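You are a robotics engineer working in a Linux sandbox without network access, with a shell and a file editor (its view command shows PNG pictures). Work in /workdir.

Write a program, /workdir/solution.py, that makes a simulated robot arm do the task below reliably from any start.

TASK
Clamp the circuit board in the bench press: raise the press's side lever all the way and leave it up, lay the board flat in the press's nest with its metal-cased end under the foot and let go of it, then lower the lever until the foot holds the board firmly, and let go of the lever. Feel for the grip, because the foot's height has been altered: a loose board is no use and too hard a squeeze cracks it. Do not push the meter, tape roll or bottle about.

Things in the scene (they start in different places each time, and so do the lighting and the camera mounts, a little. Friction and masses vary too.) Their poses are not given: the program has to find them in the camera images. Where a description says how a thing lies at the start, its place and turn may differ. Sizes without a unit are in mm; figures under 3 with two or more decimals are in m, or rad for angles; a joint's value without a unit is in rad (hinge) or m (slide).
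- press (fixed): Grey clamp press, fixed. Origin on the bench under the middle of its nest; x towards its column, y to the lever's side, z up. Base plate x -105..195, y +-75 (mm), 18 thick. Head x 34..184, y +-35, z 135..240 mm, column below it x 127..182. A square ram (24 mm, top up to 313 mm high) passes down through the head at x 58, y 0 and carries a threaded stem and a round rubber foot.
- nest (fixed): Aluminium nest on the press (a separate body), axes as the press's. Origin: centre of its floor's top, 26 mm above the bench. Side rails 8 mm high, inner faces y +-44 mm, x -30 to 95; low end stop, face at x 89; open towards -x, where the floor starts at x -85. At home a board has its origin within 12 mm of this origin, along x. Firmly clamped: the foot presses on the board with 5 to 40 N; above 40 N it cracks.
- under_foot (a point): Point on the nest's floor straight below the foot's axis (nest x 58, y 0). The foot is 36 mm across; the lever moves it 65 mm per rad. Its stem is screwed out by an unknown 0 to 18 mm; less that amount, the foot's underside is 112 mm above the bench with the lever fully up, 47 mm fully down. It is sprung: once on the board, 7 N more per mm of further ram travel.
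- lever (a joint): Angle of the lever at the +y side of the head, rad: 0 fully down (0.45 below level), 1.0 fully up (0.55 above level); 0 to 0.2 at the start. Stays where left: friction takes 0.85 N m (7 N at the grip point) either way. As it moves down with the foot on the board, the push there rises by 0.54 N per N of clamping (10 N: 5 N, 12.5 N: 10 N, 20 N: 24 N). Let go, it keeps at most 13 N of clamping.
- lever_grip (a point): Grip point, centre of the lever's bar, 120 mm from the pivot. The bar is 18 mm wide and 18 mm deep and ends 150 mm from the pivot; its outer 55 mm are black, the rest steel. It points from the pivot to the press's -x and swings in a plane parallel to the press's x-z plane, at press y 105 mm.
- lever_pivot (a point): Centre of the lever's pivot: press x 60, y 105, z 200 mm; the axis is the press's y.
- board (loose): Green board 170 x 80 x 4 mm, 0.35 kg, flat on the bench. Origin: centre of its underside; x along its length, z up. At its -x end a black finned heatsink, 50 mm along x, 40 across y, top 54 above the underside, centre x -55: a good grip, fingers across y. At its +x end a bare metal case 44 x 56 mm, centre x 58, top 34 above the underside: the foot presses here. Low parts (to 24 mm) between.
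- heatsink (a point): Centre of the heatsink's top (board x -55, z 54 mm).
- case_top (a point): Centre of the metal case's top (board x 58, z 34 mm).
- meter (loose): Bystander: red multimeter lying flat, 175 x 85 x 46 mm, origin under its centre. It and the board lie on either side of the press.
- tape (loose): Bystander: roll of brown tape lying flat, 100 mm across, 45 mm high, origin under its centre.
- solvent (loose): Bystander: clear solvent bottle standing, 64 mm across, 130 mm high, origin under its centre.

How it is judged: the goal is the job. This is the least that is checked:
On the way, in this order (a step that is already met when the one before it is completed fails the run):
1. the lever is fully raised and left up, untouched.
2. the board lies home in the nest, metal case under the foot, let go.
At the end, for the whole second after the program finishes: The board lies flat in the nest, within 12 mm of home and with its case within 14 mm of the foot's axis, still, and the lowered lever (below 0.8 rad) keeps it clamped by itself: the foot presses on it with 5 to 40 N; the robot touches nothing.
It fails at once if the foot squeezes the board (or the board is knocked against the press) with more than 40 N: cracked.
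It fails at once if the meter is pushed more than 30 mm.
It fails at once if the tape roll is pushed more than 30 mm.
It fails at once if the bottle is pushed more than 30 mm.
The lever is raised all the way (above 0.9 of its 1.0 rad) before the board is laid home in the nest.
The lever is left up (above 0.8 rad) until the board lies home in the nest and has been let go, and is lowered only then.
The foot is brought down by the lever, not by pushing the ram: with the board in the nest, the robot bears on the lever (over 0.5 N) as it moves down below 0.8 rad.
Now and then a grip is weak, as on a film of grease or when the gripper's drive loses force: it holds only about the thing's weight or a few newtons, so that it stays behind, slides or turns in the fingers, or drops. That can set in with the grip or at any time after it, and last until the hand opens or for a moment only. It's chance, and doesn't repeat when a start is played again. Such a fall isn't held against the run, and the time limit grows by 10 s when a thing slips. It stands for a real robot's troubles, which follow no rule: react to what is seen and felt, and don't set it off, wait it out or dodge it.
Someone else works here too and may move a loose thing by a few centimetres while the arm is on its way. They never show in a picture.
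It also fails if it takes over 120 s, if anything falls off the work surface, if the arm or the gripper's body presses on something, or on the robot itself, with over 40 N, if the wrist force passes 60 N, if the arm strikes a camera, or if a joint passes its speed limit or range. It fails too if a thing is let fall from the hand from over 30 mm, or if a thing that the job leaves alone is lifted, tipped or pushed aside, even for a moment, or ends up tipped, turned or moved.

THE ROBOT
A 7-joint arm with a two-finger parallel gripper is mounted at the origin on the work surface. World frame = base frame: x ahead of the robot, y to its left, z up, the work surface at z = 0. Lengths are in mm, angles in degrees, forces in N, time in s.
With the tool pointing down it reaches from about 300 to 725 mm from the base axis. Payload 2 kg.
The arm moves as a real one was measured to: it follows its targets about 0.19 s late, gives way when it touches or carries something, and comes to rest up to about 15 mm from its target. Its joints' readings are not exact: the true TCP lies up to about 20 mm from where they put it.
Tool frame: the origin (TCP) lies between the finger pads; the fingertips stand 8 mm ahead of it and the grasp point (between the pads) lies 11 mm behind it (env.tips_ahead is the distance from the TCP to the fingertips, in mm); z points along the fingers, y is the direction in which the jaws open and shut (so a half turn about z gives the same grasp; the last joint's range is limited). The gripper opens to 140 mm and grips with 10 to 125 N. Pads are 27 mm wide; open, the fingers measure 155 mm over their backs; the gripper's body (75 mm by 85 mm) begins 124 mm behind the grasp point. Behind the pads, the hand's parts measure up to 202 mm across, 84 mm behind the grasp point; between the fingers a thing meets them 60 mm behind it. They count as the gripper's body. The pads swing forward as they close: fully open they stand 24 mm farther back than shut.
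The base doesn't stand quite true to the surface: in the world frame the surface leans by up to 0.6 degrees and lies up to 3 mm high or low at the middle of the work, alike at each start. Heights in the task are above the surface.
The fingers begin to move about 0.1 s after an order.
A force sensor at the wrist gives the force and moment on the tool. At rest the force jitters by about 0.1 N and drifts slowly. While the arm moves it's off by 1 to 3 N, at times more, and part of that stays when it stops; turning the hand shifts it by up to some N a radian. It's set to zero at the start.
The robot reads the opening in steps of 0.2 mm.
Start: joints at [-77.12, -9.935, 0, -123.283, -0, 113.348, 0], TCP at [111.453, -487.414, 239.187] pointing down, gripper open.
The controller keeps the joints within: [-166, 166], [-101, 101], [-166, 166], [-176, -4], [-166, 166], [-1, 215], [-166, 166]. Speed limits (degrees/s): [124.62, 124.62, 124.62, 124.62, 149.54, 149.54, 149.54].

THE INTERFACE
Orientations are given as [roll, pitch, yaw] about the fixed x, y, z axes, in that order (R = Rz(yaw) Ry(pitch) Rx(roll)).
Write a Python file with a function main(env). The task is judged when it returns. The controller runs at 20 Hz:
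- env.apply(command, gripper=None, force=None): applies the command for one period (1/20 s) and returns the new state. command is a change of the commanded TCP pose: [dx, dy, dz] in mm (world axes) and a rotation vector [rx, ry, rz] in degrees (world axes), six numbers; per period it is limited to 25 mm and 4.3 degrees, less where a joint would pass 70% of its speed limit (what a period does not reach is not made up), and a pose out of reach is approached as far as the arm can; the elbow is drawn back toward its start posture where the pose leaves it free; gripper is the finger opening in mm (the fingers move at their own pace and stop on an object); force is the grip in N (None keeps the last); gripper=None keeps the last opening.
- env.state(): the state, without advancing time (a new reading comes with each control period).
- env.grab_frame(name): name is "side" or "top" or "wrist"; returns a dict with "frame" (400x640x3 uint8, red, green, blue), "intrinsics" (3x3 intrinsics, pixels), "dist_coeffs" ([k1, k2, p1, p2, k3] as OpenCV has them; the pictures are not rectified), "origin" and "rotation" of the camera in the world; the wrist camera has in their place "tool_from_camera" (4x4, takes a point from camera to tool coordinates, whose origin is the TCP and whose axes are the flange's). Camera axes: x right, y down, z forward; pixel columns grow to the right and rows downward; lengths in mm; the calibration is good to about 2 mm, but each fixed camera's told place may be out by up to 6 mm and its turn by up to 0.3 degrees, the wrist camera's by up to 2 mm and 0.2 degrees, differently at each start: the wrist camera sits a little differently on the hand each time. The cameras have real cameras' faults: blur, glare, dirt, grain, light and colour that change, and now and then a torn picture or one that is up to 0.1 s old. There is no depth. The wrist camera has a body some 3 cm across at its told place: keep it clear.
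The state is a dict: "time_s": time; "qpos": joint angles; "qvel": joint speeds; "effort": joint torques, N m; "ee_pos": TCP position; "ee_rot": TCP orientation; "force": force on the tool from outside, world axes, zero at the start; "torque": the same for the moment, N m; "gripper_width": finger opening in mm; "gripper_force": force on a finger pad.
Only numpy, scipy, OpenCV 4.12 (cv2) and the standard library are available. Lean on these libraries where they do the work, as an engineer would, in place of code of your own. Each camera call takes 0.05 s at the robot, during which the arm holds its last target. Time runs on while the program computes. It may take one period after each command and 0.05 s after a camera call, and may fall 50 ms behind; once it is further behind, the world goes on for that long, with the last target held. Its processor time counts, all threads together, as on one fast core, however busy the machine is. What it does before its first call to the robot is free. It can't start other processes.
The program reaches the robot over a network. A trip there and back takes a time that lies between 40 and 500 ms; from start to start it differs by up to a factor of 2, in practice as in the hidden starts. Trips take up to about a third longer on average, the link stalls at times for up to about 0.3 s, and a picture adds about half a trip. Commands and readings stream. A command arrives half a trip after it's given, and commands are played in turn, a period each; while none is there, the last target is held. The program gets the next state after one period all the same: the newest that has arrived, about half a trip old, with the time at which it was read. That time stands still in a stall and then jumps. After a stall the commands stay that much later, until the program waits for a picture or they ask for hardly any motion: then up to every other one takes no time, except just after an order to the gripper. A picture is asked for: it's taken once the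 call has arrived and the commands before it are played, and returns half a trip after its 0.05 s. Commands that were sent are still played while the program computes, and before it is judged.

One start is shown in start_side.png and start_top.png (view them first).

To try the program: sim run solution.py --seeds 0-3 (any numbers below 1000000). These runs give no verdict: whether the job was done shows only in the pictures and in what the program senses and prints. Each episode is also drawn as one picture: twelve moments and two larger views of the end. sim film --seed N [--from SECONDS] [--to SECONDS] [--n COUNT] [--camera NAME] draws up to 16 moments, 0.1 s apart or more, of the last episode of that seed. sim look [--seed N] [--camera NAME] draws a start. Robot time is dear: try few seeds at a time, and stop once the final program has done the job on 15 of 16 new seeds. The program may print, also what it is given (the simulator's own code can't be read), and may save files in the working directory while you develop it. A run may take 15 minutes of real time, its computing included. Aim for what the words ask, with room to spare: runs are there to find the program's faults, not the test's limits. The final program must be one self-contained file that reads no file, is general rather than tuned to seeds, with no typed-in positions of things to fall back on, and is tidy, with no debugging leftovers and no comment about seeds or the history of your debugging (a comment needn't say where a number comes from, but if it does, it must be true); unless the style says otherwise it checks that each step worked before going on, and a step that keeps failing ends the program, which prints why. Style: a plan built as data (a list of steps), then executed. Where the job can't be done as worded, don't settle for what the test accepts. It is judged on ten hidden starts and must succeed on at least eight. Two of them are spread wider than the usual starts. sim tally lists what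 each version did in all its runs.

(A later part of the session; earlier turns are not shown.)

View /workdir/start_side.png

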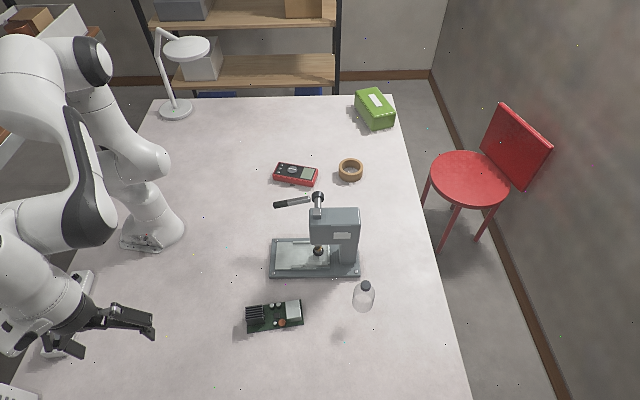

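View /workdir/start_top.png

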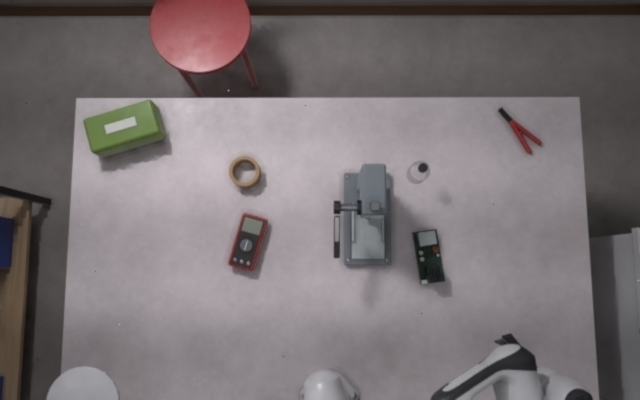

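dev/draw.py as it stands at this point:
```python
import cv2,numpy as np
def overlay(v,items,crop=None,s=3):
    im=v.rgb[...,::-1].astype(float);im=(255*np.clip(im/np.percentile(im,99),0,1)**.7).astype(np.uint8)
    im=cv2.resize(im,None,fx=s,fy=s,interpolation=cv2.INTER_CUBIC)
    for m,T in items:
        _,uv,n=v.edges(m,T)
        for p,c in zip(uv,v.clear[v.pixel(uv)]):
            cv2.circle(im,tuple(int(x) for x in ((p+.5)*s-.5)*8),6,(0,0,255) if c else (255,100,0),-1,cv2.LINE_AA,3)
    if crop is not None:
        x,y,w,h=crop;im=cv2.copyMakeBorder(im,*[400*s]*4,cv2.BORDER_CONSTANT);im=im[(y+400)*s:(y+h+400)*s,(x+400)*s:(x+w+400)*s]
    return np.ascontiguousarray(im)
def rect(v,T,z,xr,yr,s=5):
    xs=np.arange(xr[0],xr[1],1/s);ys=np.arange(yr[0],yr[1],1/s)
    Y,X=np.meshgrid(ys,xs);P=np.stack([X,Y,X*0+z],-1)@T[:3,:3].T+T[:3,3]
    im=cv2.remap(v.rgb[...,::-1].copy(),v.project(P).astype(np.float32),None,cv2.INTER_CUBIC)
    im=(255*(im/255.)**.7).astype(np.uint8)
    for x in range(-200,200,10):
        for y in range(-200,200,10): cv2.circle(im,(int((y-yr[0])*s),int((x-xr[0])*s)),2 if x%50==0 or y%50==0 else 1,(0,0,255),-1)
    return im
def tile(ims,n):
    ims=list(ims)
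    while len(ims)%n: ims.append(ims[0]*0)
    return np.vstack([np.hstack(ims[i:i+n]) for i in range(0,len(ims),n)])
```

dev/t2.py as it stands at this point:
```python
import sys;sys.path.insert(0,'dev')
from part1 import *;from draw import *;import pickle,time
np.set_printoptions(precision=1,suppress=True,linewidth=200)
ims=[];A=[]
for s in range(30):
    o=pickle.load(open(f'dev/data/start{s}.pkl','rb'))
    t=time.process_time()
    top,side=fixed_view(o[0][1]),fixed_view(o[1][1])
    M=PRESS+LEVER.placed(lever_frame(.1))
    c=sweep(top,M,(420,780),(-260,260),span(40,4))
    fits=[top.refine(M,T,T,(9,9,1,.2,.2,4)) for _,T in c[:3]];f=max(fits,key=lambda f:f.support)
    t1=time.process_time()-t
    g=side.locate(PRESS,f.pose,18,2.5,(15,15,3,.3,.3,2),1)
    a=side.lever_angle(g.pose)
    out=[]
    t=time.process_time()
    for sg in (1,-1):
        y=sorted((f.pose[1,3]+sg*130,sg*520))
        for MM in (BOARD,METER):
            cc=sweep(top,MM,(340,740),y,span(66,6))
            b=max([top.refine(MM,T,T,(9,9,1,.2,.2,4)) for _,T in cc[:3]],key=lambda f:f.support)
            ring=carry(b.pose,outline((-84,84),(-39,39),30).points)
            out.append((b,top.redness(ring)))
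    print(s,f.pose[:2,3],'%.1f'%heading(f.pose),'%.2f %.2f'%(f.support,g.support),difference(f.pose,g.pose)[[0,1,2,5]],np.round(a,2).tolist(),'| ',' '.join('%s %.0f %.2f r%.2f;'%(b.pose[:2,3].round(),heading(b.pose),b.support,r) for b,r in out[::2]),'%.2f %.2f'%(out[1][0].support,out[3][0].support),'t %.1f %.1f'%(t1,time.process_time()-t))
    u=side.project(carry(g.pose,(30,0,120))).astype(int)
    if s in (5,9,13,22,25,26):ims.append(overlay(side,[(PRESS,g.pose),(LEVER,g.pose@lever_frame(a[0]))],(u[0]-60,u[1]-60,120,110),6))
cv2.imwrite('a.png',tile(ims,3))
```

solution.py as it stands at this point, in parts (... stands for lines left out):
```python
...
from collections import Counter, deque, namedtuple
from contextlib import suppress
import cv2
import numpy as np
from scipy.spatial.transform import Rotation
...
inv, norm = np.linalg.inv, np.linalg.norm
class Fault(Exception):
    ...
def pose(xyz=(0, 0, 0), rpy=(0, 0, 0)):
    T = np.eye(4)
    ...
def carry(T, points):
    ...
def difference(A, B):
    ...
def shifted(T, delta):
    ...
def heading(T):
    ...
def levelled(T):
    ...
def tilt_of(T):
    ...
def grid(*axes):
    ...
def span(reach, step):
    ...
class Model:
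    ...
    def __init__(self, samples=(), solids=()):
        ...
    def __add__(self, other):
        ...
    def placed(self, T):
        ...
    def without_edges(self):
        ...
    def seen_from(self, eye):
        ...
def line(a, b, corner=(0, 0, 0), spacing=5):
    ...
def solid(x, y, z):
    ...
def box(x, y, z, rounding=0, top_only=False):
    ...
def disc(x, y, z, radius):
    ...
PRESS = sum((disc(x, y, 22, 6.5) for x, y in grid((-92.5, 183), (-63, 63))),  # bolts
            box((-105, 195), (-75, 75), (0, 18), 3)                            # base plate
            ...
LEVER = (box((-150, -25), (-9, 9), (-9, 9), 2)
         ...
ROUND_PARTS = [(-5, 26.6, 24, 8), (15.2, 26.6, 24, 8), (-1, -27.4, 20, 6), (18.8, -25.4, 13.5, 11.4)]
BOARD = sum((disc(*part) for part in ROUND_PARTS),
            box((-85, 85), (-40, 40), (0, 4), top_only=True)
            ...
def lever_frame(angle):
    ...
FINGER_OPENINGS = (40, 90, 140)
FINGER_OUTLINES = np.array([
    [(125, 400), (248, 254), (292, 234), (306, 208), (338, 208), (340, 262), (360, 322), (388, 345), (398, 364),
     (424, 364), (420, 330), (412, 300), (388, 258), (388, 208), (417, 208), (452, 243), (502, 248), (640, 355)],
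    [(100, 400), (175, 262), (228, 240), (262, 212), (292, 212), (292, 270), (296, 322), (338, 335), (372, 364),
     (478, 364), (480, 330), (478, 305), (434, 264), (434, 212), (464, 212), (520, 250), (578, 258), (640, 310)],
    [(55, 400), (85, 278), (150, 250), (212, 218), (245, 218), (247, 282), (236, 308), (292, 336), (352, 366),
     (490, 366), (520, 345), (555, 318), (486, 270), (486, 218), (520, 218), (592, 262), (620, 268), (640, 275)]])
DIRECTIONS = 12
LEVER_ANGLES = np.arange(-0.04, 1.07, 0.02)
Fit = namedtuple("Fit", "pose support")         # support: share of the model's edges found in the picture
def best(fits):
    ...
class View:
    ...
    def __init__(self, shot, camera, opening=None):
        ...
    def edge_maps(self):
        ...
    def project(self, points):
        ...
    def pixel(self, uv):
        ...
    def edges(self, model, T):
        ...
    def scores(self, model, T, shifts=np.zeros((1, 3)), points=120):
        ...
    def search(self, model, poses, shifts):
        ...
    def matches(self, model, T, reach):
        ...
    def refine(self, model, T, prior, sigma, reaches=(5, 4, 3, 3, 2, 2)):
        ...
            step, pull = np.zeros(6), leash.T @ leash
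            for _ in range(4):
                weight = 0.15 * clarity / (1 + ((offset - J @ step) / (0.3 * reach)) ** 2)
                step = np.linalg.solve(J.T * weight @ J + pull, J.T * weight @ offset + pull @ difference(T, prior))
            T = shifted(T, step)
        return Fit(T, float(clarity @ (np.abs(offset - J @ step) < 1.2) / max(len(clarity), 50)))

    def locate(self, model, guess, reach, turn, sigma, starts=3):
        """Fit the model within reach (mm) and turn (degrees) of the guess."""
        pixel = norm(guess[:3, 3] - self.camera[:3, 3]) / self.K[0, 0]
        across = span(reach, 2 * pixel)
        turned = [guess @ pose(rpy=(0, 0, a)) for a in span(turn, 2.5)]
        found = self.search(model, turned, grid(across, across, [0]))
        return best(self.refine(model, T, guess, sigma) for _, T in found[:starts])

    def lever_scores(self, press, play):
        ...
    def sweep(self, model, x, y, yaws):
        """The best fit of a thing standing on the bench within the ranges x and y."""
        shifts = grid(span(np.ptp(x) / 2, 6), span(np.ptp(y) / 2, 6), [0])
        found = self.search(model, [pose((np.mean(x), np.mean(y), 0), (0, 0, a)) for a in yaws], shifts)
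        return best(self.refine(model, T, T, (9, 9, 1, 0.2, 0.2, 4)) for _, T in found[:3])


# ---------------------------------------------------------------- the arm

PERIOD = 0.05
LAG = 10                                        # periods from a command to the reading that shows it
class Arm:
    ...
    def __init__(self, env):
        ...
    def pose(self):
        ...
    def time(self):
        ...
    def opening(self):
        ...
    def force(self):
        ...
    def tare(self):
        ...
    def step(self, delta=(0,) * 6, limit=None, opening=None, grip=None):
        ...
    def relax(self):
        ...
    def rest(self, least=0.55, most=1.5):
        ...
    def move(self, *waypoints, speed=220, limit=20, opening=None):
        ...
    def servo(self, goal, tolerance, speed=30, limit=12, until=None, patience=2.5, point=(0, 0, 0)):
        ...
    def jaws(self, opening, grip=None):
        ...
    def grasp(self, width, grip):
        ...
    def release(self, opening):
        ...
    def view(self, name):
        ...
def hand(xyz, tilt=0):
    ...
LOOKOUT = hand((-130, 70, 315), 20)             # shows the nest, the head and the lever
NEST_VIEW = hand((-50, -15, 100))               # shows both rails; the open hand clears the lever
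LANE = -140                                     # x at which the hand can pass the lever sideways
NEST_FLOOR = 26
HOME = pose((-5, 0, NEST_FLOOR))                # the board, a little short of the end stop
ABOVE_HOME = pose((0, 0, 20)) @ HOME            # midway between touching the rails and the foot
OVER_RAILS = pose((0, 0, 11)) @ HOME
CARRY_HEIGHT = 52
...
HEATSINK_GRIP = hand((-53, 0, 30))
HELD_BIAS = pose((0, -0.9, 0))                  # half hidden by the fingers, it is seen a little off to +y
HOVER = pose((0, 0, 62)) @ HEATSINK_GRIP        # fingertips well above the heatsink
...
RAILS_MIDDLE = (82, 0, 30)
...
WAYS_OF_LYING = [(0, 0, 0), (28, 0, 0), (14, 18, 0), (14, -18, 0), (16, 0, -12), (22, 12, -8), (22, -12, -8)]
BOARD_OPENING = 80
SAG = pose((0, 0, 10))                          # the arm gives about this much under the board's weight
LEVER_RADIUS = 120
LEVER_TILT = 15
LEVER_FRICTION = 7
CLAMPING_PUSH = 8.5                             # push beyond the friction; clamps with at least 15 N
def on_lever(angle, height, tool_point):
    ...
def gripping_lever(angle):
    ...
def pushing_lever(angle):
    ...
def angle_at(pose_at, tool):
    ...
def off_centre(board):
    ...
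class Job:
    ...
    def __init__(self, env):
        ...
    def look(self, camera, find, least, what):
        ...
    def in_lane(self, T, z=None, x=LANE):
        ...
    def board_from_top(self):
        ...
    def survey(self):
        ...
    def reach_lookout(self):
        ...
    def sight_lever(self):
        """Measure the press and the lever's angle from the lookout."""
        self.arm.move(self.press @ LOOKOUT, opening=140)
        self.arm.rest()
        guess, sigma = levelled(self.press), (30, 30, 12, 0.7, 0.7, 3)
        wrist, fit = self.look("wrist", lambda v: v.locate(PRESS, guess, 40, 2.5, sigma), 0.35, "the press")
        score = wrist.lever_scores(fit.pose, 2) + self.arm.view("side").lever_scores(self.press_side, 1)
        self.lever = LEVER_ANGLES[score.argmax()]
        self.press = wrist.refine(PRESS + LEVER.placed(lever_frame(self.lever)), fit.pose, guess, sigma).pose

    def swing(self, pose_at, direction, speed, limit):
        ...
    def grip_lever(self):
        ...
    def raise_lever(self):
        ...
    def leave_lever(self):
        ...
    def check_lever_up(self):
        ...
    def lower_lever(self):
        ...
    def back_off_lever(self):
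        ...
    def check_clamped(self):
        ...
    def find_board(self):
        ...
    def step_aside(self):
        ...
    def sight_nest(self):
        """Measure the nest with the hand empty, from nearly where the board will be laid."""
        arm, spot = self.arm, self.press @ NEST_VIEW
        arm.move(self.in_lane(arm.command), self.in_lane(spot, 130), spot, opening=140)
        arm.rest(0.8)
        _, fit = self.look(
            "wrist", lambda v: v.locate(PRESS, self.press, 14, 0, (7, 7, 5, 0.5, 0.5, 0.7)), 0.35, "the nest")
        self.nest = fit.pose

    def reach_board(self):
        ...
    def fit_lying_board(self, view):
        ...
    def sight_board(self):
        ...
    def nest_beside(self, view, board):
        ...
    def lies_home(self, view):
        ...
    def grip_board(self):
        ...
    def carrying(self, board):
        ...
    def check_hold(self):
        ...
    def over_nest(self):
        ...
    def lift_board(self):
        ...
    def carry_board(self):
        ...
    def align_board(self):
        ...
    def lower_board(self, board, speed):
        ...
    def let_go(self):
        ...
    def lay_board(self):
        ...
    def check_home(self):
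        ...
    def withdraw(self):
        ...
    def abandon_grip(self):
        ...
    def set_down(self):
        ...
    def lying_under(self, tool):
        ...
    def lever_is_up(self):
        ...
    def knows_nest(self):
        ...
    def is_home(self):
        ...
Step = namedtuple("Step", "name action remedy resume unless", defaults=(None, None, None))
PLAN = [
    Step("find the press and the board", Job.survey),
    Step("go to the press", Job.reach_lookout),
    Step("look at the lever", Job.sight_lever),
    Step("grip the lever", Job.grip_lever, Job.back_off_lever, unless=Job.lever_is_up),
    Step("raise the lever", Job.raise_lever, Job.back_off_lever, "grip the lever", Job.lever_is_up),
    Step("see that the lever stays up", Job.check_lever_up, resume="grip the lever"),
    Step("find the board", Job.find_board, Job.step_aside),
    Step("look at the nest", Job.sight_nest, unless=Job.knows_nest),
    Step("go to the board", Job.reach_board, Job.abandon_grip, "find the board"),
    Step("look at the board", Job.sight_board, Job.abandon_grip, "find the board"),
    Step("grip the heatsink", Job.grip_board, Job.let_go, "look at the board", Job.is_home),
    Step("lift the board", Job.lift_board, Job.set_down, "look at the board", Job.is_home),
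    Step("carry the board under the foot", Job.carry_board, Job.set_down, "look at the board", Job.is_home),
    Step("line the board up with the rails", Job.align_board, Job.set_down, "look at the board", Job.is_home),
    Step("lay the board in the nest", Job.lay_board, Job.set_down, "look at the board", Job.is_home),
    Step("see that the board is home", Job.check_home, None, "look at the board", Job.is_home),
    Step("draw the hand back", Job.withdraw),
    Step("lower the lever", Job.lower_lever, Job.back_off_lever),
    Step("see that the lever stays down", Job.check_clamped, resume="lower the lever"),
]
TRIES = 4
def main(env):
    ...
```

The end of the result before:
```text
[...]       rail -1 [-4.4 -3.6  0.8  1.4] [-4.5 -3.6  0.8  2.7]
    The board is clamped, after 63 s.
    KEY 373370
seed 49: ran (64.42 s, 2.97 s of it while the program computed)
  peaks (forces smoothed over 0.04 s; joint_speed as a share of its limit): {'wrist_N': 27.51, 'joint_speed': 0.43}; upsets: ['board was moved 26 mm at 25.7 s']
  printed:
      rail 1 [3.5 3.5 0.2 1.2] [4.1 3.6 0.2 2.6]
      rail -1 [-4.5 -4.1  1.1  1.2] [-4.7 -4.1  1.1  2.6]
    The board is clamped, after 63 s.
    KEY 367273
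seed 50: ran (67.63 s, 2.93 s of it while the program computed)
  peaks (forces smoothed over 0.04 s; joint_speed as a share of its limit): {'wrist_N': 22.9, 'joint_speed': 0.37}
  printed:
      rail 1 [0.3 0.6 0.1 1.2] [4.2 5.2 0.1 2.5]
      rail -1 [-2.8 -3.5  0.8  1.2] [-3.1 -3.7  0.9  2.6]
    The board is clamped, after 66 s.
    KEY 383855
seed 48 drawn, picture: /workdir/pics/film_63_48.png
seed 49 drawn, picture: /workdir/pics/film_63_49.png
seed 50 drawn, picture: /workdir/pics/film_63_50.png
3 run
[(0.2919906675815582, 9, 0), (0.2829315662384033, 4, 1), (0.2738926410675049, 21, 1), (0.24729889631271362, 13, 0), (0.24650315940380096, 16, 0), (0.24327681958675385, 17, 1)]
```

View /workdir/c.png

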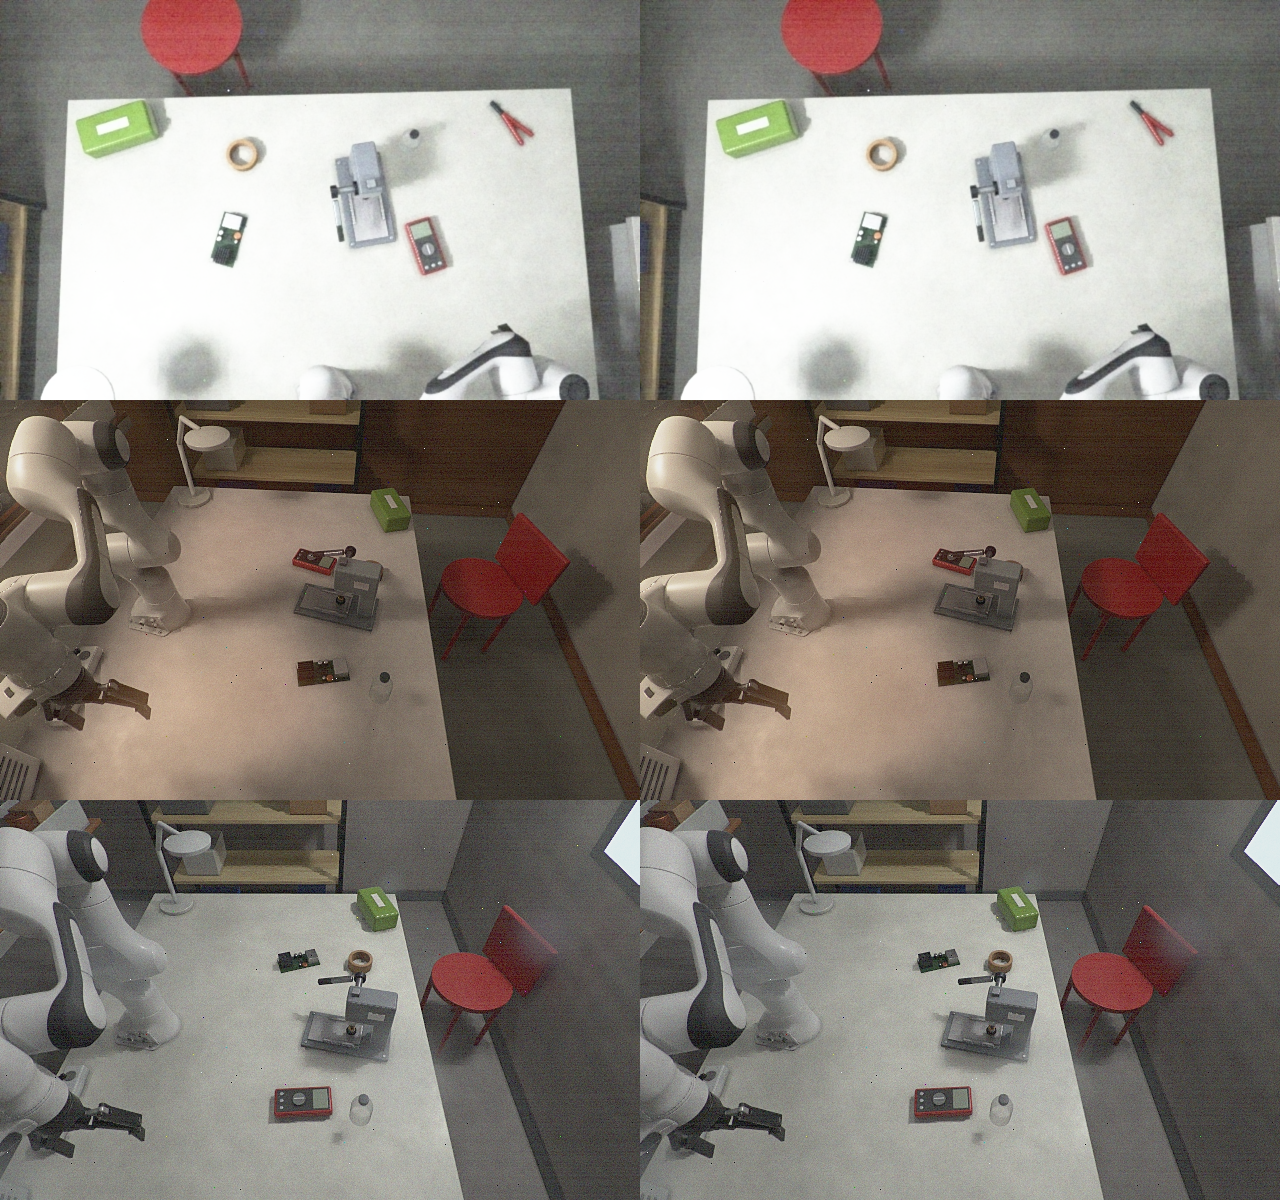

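```bash
cd /workdir; cat > dev/t3.py <<'E'
import sys;sys.path[:0]=['dev','.']
from solution import *;import pickle,glob
np.set_printoptions(precision=1,suppress=True,linewidth=200)
o=[]
for s in range(30):
    d=pickle.load(open(f'dev/data/start{s}.pkl','rb'));f=d[2][1];v=View(f,pose(f['origin'],f['rotation']))
    p=v.sweep(PRESS+LEVER.placed(lever_frame(.1)),(400,780),(-280,280),span(40,4));b=v.sweep(BOARD,(300,760),(-540,540),span(72,6))
    o.append(f'{s}:{p.support:.2f} {b.support:.2f}{b.pose[:2,3].round()}')
print(' '.join(o))
rng=np.random.default_rng(0)
def deg(im,gain,noise,blur):
    x=im.astype(np.float32)
    if blur: x=cv2.GaussianBlur(x,(0,0),blur)
    return np.clip(x*gain+rng.normal(0,noise,x.shape),0,255).astype(np.uint8)
for name,a in (('plain',(1,0,0)),('dark',(.15,1.2,0)),('noisy',(1,12,0)),('blur',(1,1,1.5)),('bright',(1.6,1,0))):
    R={}
    for seed in (30,31,33,24,9,44,12,46):
        r=pickle.load(open(f'dev/keep/run{seed}.pkl','rb'));seen=set()
        for x in r['fits']:
            nm,f,s,st=r['fr'][x['i']]
            if nm!='wrist' or st in seen or len(x['args'])<4: continue
            seen.add(st);M=PRESS if x['kind']=='press' else BOARD
            ft=View(dict(f,frame=deg(f['frame'],*a)),x['camera'],s['gripper_width']).locate(M,*x['args'])
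            R.setdefault(st[:20],[]).append((ft.support,norm(difference(x['pose'],ft.pose)[:2])))
    print(name,'; '.join('%s %.2f/%.1f'%(k[-12:],min(a for a,b in v),max(b for a,b in v)) for k,v in R.items()))
E
python3 dev/t3.py
```

```text
0:0.64 0.87[522. 197.] 1:0.62 0.86[ 413. -277.] 2:0.67 0.89[542. 286.] 3:0.67 0.87[601. 228.] 4:0.69 0.88[ 573. -193.] 5:0.68 0.89[380. 321.] 6:0.61 0.88[404. 295.] 7:0.71 0.88[ 479. -420.] 8:0.78 0.82[524. 374.] 9:0.63 0.88[483. 310.] 10:0.63 0.88[ 435. -191.] 11:0.56 0.78[ 493. -397.] 12:0.57 0.90[ 588. -214.] 13:0.70 0.88[ 568. -225.] 14:0.63 0.87[ 560. -179.] 15:0.68 0.84[ 540. -378.] 16:0.70 0.84[ 506. -253.] 17:0.68 0.89[ 562. -273.] 18:0.66 0.88[ 593. -335.] 19:0.69 0.86[ 396. -355.] 20:0.61 0.84[452. 218.] 21:0.67 0.86[492. 352.] 22:0.60 0.82[ 432. -393.] 23:0.70 0.91[ 526. -370.] 24:0.75 0.90[570. 244.] 25:0.51 0.87[534. 352.] 26:0.68 0.91[ 475. -413.] 27:0.71 0.91[ 452. -193.] 28:0.64 0.88[ 422. -289.] 29:0.68 0.90[ 469. -254.]
plain at the lever 0.56/2.0;  the lever s 0.52/14.4;  at the nest 0.45/5.3; ft the board 0.74/0.4; e board unde 0.74/0.4;  board up wi 0.66/0.5
dark at the lever 0.51/2.5;  the lever s 0.43/14.9;  at the nest 0.39/5.3; ft the board 0.69/0.3; e board unde 0.70/0.3;  board up wi 0.65/0.4
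noisy at the lever 0.47/2.7;  the lever s 0.41/14.9;  at the nest 0.36/5.0; ft the board 0.72/0.3; e board unde 0.71/0.3;  board up wi 0.64/0.3
blur at the lever 0.46/2.2;  the lever s 0.41/6.0;  at the nest 0.38/5.3; ft the board 0.75/0.4; e board unde 0.75/0.4;  board up wi 0.63/0.5
bright at the lever 0.47/3.2;  the lever s 0.39/14.4;  at the nest 0.44/5.3; ft the board 0.78/0.6; e board unde 0.74/0.5;  board up wi 0.68/0.5
```

```bash
cd /workdir; cat > dev/t4.py <<'E'
import sys;sys.path[:0]=['dev','.']
from solution import *;from draw import *;import pickle,glob
np.set_printoptions(precision=1,suppress=True,linewidth=200)
ims=[]
for fn in sorted(glob.glob('dev/keep/run*.pkl'))+[f'dev/data/run{s}.pkl' for s in (47,48,49,50)]:
    r=pickle.load(open(fn,'rb'));seen=set();o=fn[9:]
    for x in r['fits']:
        nm,f,s,st=r['fr'][x['i']]
        if nm!='wrist' or st in seen or x['kind']!='press' or len(x['args'])<4 or st[:4] not in ('look','see ') or 'board' in st: continue
        seen.add(st);v=View(f,x['camera'],s['gripper_width']);ft=v.locate(PRESS,*x['args']);d=difference(x['pose'],ft.pose)
        o+=' | %s %.2f %s'%(st[-4:],ft.support,d[:3])
        if norm(d[:2])>3.5: ims+=[overlay(v,[(PRESS,T)],(225,90,260,260),2) for T in (x['pose'],ft.pose)];o+='**'
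    print(o)
cv2.imwrite('c.png',tile(ims,4))
E
python3 dev/t4.py
```

View /workdir/c.png

```text
run12.pkl | ever 0.62 [ 1.3 -0.8 -3.1] | s up 0.58 [ 0.4  0.1 -1.1] | nest 0.59 [ 4.4 -0.1 -1.6]** | down 0.53 [-5.1  0.9 -1.4]**
run13.pkl | ever 0.70 [ 1.1 -0.6 -3. ] | s up 0.72 [ 0.3 -0.4 -0.7]
run24.pkl | ever 0.72 [ 1.5 -0.9 -4.4] | s up 0.69 [ 1.1  0.5 -2. ] | nest 0.60 [-0.1 -0.1  0.2] | down 0.67 [ 1.5 -0.7 -5.1]
run30.pkl | ever 0.62 [ 1.9 -0.8 -3.5] | s up 0.64 [ 0.9 -0.2 -2.4] | nest 0.58 [ 0.3  0.  -2.5] | down 0.61 [ 1.9 -0.8 -3.8]
run31.pkl | ever 0.56 [ 1.2 -1.  -3.2] | s up 0.52 [ 1.4 -1.  -3.8] | nest 0.45 [-0.   0.   0.4] | down 0.57 [ 1.8 -1.1 -5. ]
run32.pkl | ever 0.72 [ 0.9 -0.4 -2.7] | s up 0.65 [ 0.5 -0.2 -1.4] | nest 0.72 [ 0.3  0.3 -1.9] | down 0.63 [ 1.3 -0.4 -4.4]
run33.pkl | ever 0.70 [ 0.6 -0.3 -1.5] | s up 0.61 [ 0.4  0.  -1.1] | nest 0.61 [ 0.7  1.1 -3.7] | down 0.61 [ 0.3 -0.1 -0.7]
run40.pkl | ever 0.70 [ 0.7 -0.3 -1.4] | s up 0.69 [ 0.7 -0.4 -1.5] | nest 0.63 [ 0.2  0.3 -1.5] | down 0.63 [ 1.7 -0.6 -4.4]
run41.pkl | ever 0.61 [ 1.9 -0.3 -3.5] | s up 0.58 [ 1.7 -0.1 -3.5] | nest 0.60 [ 0.1 -0.  -0.9] | down 0.59 [ 1.6 -0.2 -2.8]
run42.pkl | ever 0.46 [ 1.1 -0.5 -2.1] | s up 0.44 [ 1.4 -0.5 -2.6] | nest 0.58 [ 0.2 -0.  -2.8] | down 0.55 [ 1.3 -0.5 -2.2]
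run43.pkl | ever 0.66 [ 0.6 -0.  -1.3] | s up 0.67 [ 0.5 -0.3 -0.8] | nest 0.71 [ 0.1  0.5 -2. ] | down 0.65 [ 0.6  0.  -1.7]
run44.pkl | ever 0.61 [ 0.8 -0.2 -1.6] | s up 0.63 [ 0.7 -0.  -1.5] | nest 0.64 [ 4.9  1.9 -4.1]** | down 0.56 [14.3  2.  -5.5]**
run45.pkl | ever 0.74 [ 0.8 -0.2 -1.9] | s up 0.70 [ 0.6 -0.3 -1.2] | nest 0.68 [ 0.2  0.6 -2.2] | down 0.65 [ 0.6 -0.2 -1.9]
run46.pkl | ever 0.65 [ 0.9 -0.4 -2. ] | s up 0.68 [ 0.7 -0.4 -1. ] | nest 0.71 [-3.4 -0.  -1. ] | down 0.63 [-4.8 -0.3 -0.1]**
run5.pkl | ever 0.72 [ 0.5 -0.1 -1.7]
run8.pkl | ever 0.68 [ 1.6 -0.6 -3.2] | s up 0.67 [ 1.2 -0.6 -2.9] | nest 0.59 [ 0.3 -0.2 -1.9] | down 0.64 [ 2.5 -0.9 -6.4]
run9.pkl | ever 0.72 [ 0.9 -0.2 -2. ] | s up 0.73 [ 0.7 -0.1 -1.5] | nest 0.66 [ 0.5  1.6 -4.9] | down 0.66 [ 1.7 -0.2 -3.9]
run47.pkl | ever 0.61 [ 1.6 -1.1 -4.3] | s up 0.60 [ 0.7 -0.4 -1.9] | nest 0.61 [ 0.3  0.1 -2. ]
run48.pkl | ever 0.65 [0. 0. 0.] | s up 0.64 [0. 0. 0.] | nest 0.61 [0. 0. 0.]
run49.pkl | ever 0.67 [0. 0. 0.] | s up 0.68 [0. 0. 0.] | nest 0.64 [0. 0. 0.]
run50.pkl | ever 0.66 [0. 0. 0.] | s up 0.64 [0. 0. 0.] | nest 0.59 [0. 0. 0.]
```

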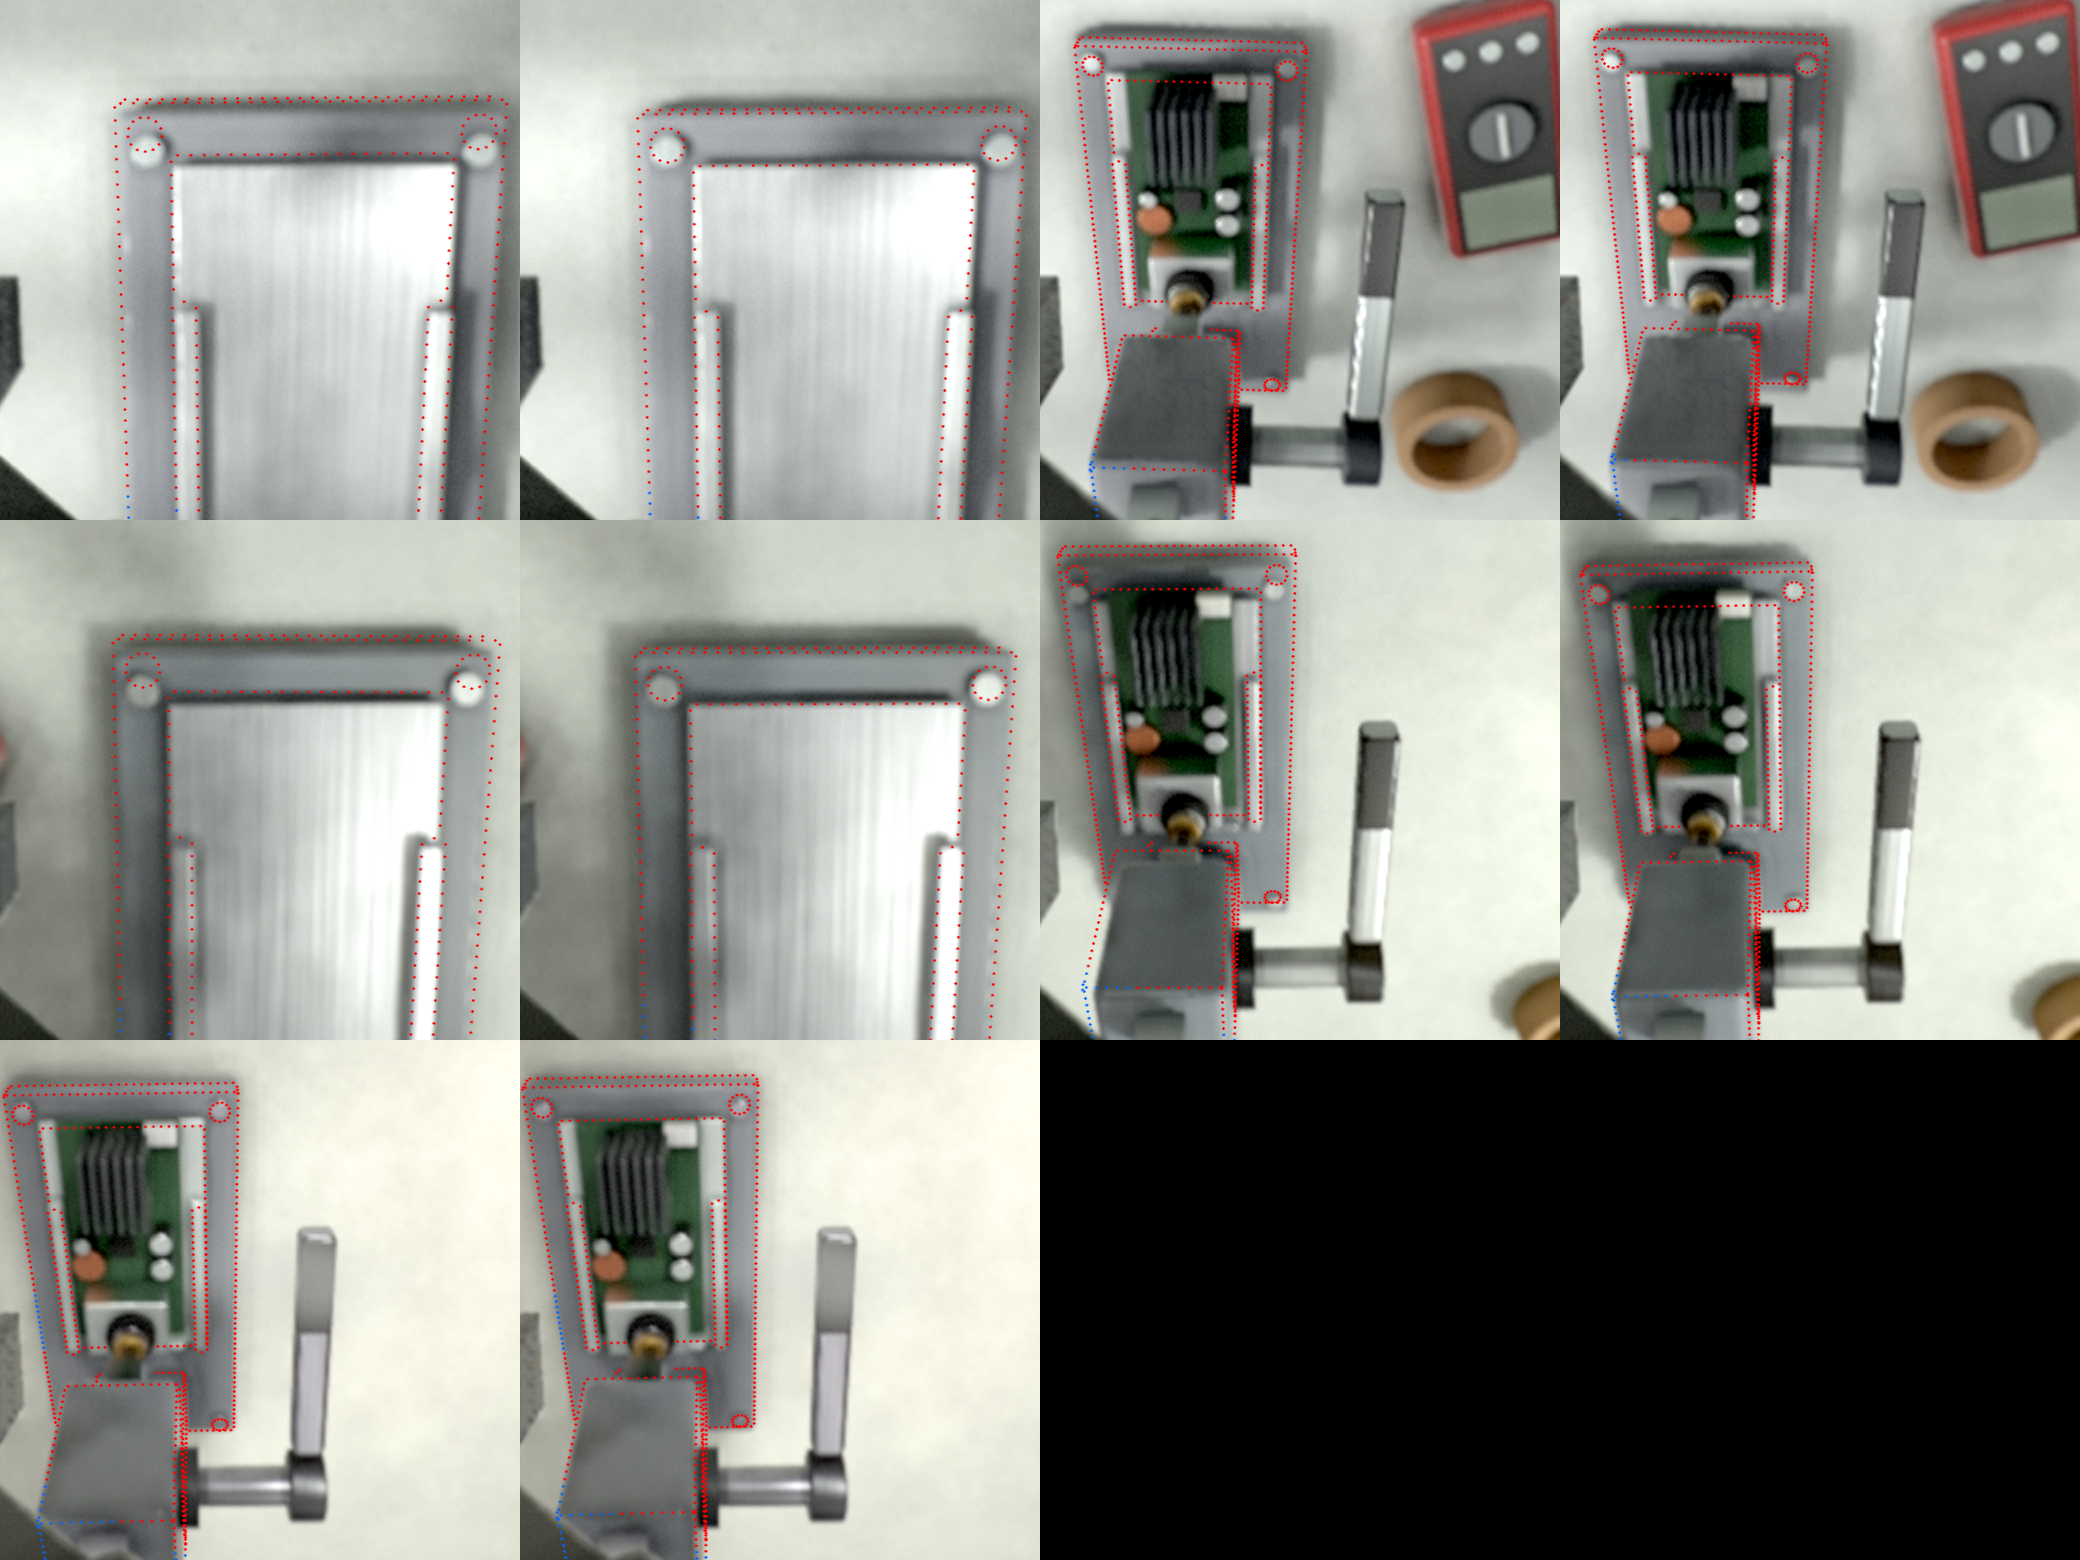

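```bash
cd /workdir; python3 - <<'E'
exec(open('dev/ed.py').read())
rep("def locate(self, model, guess, reach, turn, sigma, starts=3):","def locate(self, model, guess, reach, turn, sigma):")
rep("for _, T in found[:starts])\n",'''for _, T in found[:3])

    def locate_press(self, guess, reach, turn, sigma):
        """Few edges run across the press and shadows mimic them, so the fit is also tried shifted along it."""
        fit = self.locate(PRESS, guess, reach, turn, sigma)
        return best([fit] + [self.refine(PRESS, fit.pose @ pose((x, 0, 0)), guess, sigma) for x in span(12, 3)])
''')
rep("v.locate(PRESS, guess, 40, 2.5, sigma)","v.locate_press(guess, 40, 2.5, sigma)")
rep("v.locate(PRESS, self.press, 14, 0, (7, 7, 5, 0.5, 0.5, 0.7)), 0.35","v.locate_press(self.press, 14, 0, (7, 7, 5, 0.5, 0.5, 0.7)), 0.33")
rep('sigma), 0.35, "the press")','sigma), 0.33, "the press")')
save()
E
cat > dev/t4.py <<'E'
import sys;sys.path[:0]=['dev','.']
from solution import *;from draw import *;import pickle,glob,time
np.set_printoptions(precision=1,suppress=True,linewidth=200)
for fn in sorted(glob.glob('dev/keep/run*.pkl'))+[f'dev/data/run{s}.pkl' for s in (47,48,49,50)]:
    r=pickle.load(open(fn,'rb'));seen=set();o=fn[9:];P=None
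    for x in r['fits']:
        nm,f,s,st=r['fr'][x['i']]
        if nm!='wrist' or st in seen or x['kind']!='press' or len(x['args'])<4 or st[:4] not in ('look','see ') or 'board' in st: continue
        seen.add(st);v=View(f,x['camera'],s['gripper_width']);t=time.process_time();ft=v.locate_press(*x['args']);t=time.process_time()-t
        if P is None:P=ft.pose
        o+=' | %s %.2f %s'%(st[-4:],ft.support,(inv(P)@ft.pose)[:3,3])
    print(o,'%.2f'%t)
E
python3 dev/t4.py
```

```text
run12.pkl | ever 0.62 [-0.  0.  0.] | s up 0.59 [ 1.3  0.1 -1. ] | nest 0.59 [-1.5 -3.1 -2.3] | down 0.53 [ 6.4  0.8 -2.5] 0.21
run13.pkl | ever 0.71 [-0. -0.  0.] | s up 0.72 [-0.2  0.1  1.8] 0.20
run24.pkl | ever 0.72 [0. 0. 0.] | s up 0.69 [1.2 0.5 0.6] | nest 0.60 [-2.1 -1.5 -1.8] | down 0.67 [ 0.5  0.6 -1.2] 0.21
run30.pkl | ever 0.62 [0. 0. 0.] | s up 0.65 [ 0.8 -0.6 -0.3] | nest 0.62 [ 0.2  0.4 -5.3] | down 0.61 [ 1.5 -0.2 -1.4] 0.20
run31.pkl | ever 0.56 [0. 0. 0.] | s up 0.52 [ 1.5  0.4 -1.4] | nest 0.45 [-1.2 -1.9 -0.5] | down 0.58 [ 2.2  1.  -4. ] 0.21
run32.pkl | ever 0.72 [0. 0. 0.] | s up 0.65 [ 0.4 -0.3  0.7] | nest 0.72 [-1.8 -1.9 -5.2] | down 0.64 [ 1.8  0.2 -4.6] 0.21
run33.pkl | ever 0.70 [-0.  0.  0.] | s up 0.61 [ 0.7 -0.   0.9] | nest 0.61 [-1.2 -2.  -5.1] | down 0.61 [0.4 0.9 0.5] 0.20
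run40.pkl | ever 0.70 [-0.  0. -0.] | s up 0.71 [ 1.3  0.1 -0.9] | nest 0.64 [-2.  -2.8 -6. ] | down 0.65 [ 8.5  0.6 -6.8] 0.21
run41.pkl | ever 0.61 [ 0. -0.  0.] | s up 0.58 [ 0.7 -0.3  0.3] | nest 0.61 [ 1.6 -3.1 -5.5] | down 0.59 [ 1.4  0.3 -1.4] 0.21
run42.pkl | ever 0.46 [ 0. -0.  0.] | s up 0.44 [ 1.3 -0.6 -1.1] | nest 0.58 [ 0.7 -0.2 -7.3] | down 0.55 [ 1.9 -0.7 -1.8] 0.21
run43.pkl | ever 0.66 [ 0. -0.  0.] | s up 0.67 [ 0.5  0.3 -0.2] | nest 0.71 [ 0.6  2.2 -5.7] | down 0.65 [ 1.3 -0.3 -3.9] 0.21
run44.pkl | ever 0.61 [ 0. -0.  0.] | s up 0.64 [ 0.1 -2.5 -0.4] | nest 0.64 [ 0.8  1.9 -3.5] | down 0.57 [ 4.3 -1.5 -2.8] 0.20
run45.pkl | ever 0.74 [0. 0. 0.] | s up 0.70 [ 0.4 -1.5  0.4] | nest 0.69 [-0.1  1.6 -5.8] | down 0.65 [ 1.  -1.  -2.4] 0.21
run46.pkl | ever 0.65 [0. 0. 0.] | s up 0.68 [ 0.1 -0.6  1.1] | nest 0.71 [ 3.6  1.5 -3.2] | down 0.63 [ 0.  -0.6  0.6] 0.21
run5.pkl | ever 0.72 [0. 0. 0.] 0.20
run8.pkl | ever 0.68 [0. 0. 0.] | s up 0.68 [ 1.4  0.3 -0.4] | nest 0.59 [-0.2 -1.  -4.3] | down 0.65 [ 7.7  0.1 -3.8] 0.20
run9.pkl | ever 0.72 [0. 0. 0.] | s up 0.74 [ 0.3 -1.7 -0.6] | nest 0.66 [ 0.9  2.1 -5. ] | down 0.66 [ 0.5 -1.3 -1.9] 0.21
run47.pkl | ever 0.62 [0. 0. 0.] | s up 0.60 [0.7 0.2 0.4] | nest 0.61 [-2.5 -4.1 -3.6] 0.13
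run48.pkl | ever 0.65 [0. 0. 0.] | s up 0.64 [ 0.6 -0.2  0. ] | nest 0.61 [ 0.8  0.9 -5. ] 0.14
run49.pkl | ever 0.67 [0. 0. 0.] | s up 0.68 [ 1.6  0.1 -1.6] | nest 0.66 [-6.9 -1.2 -5.1] 0.13
run50.pkl | ever 0.67 [0. 0. 0.] | s up 0.64 [ 0.8 -0.1 -0.2] | nest 0.59 [-0.   1.3 -4.5] 0.14
```

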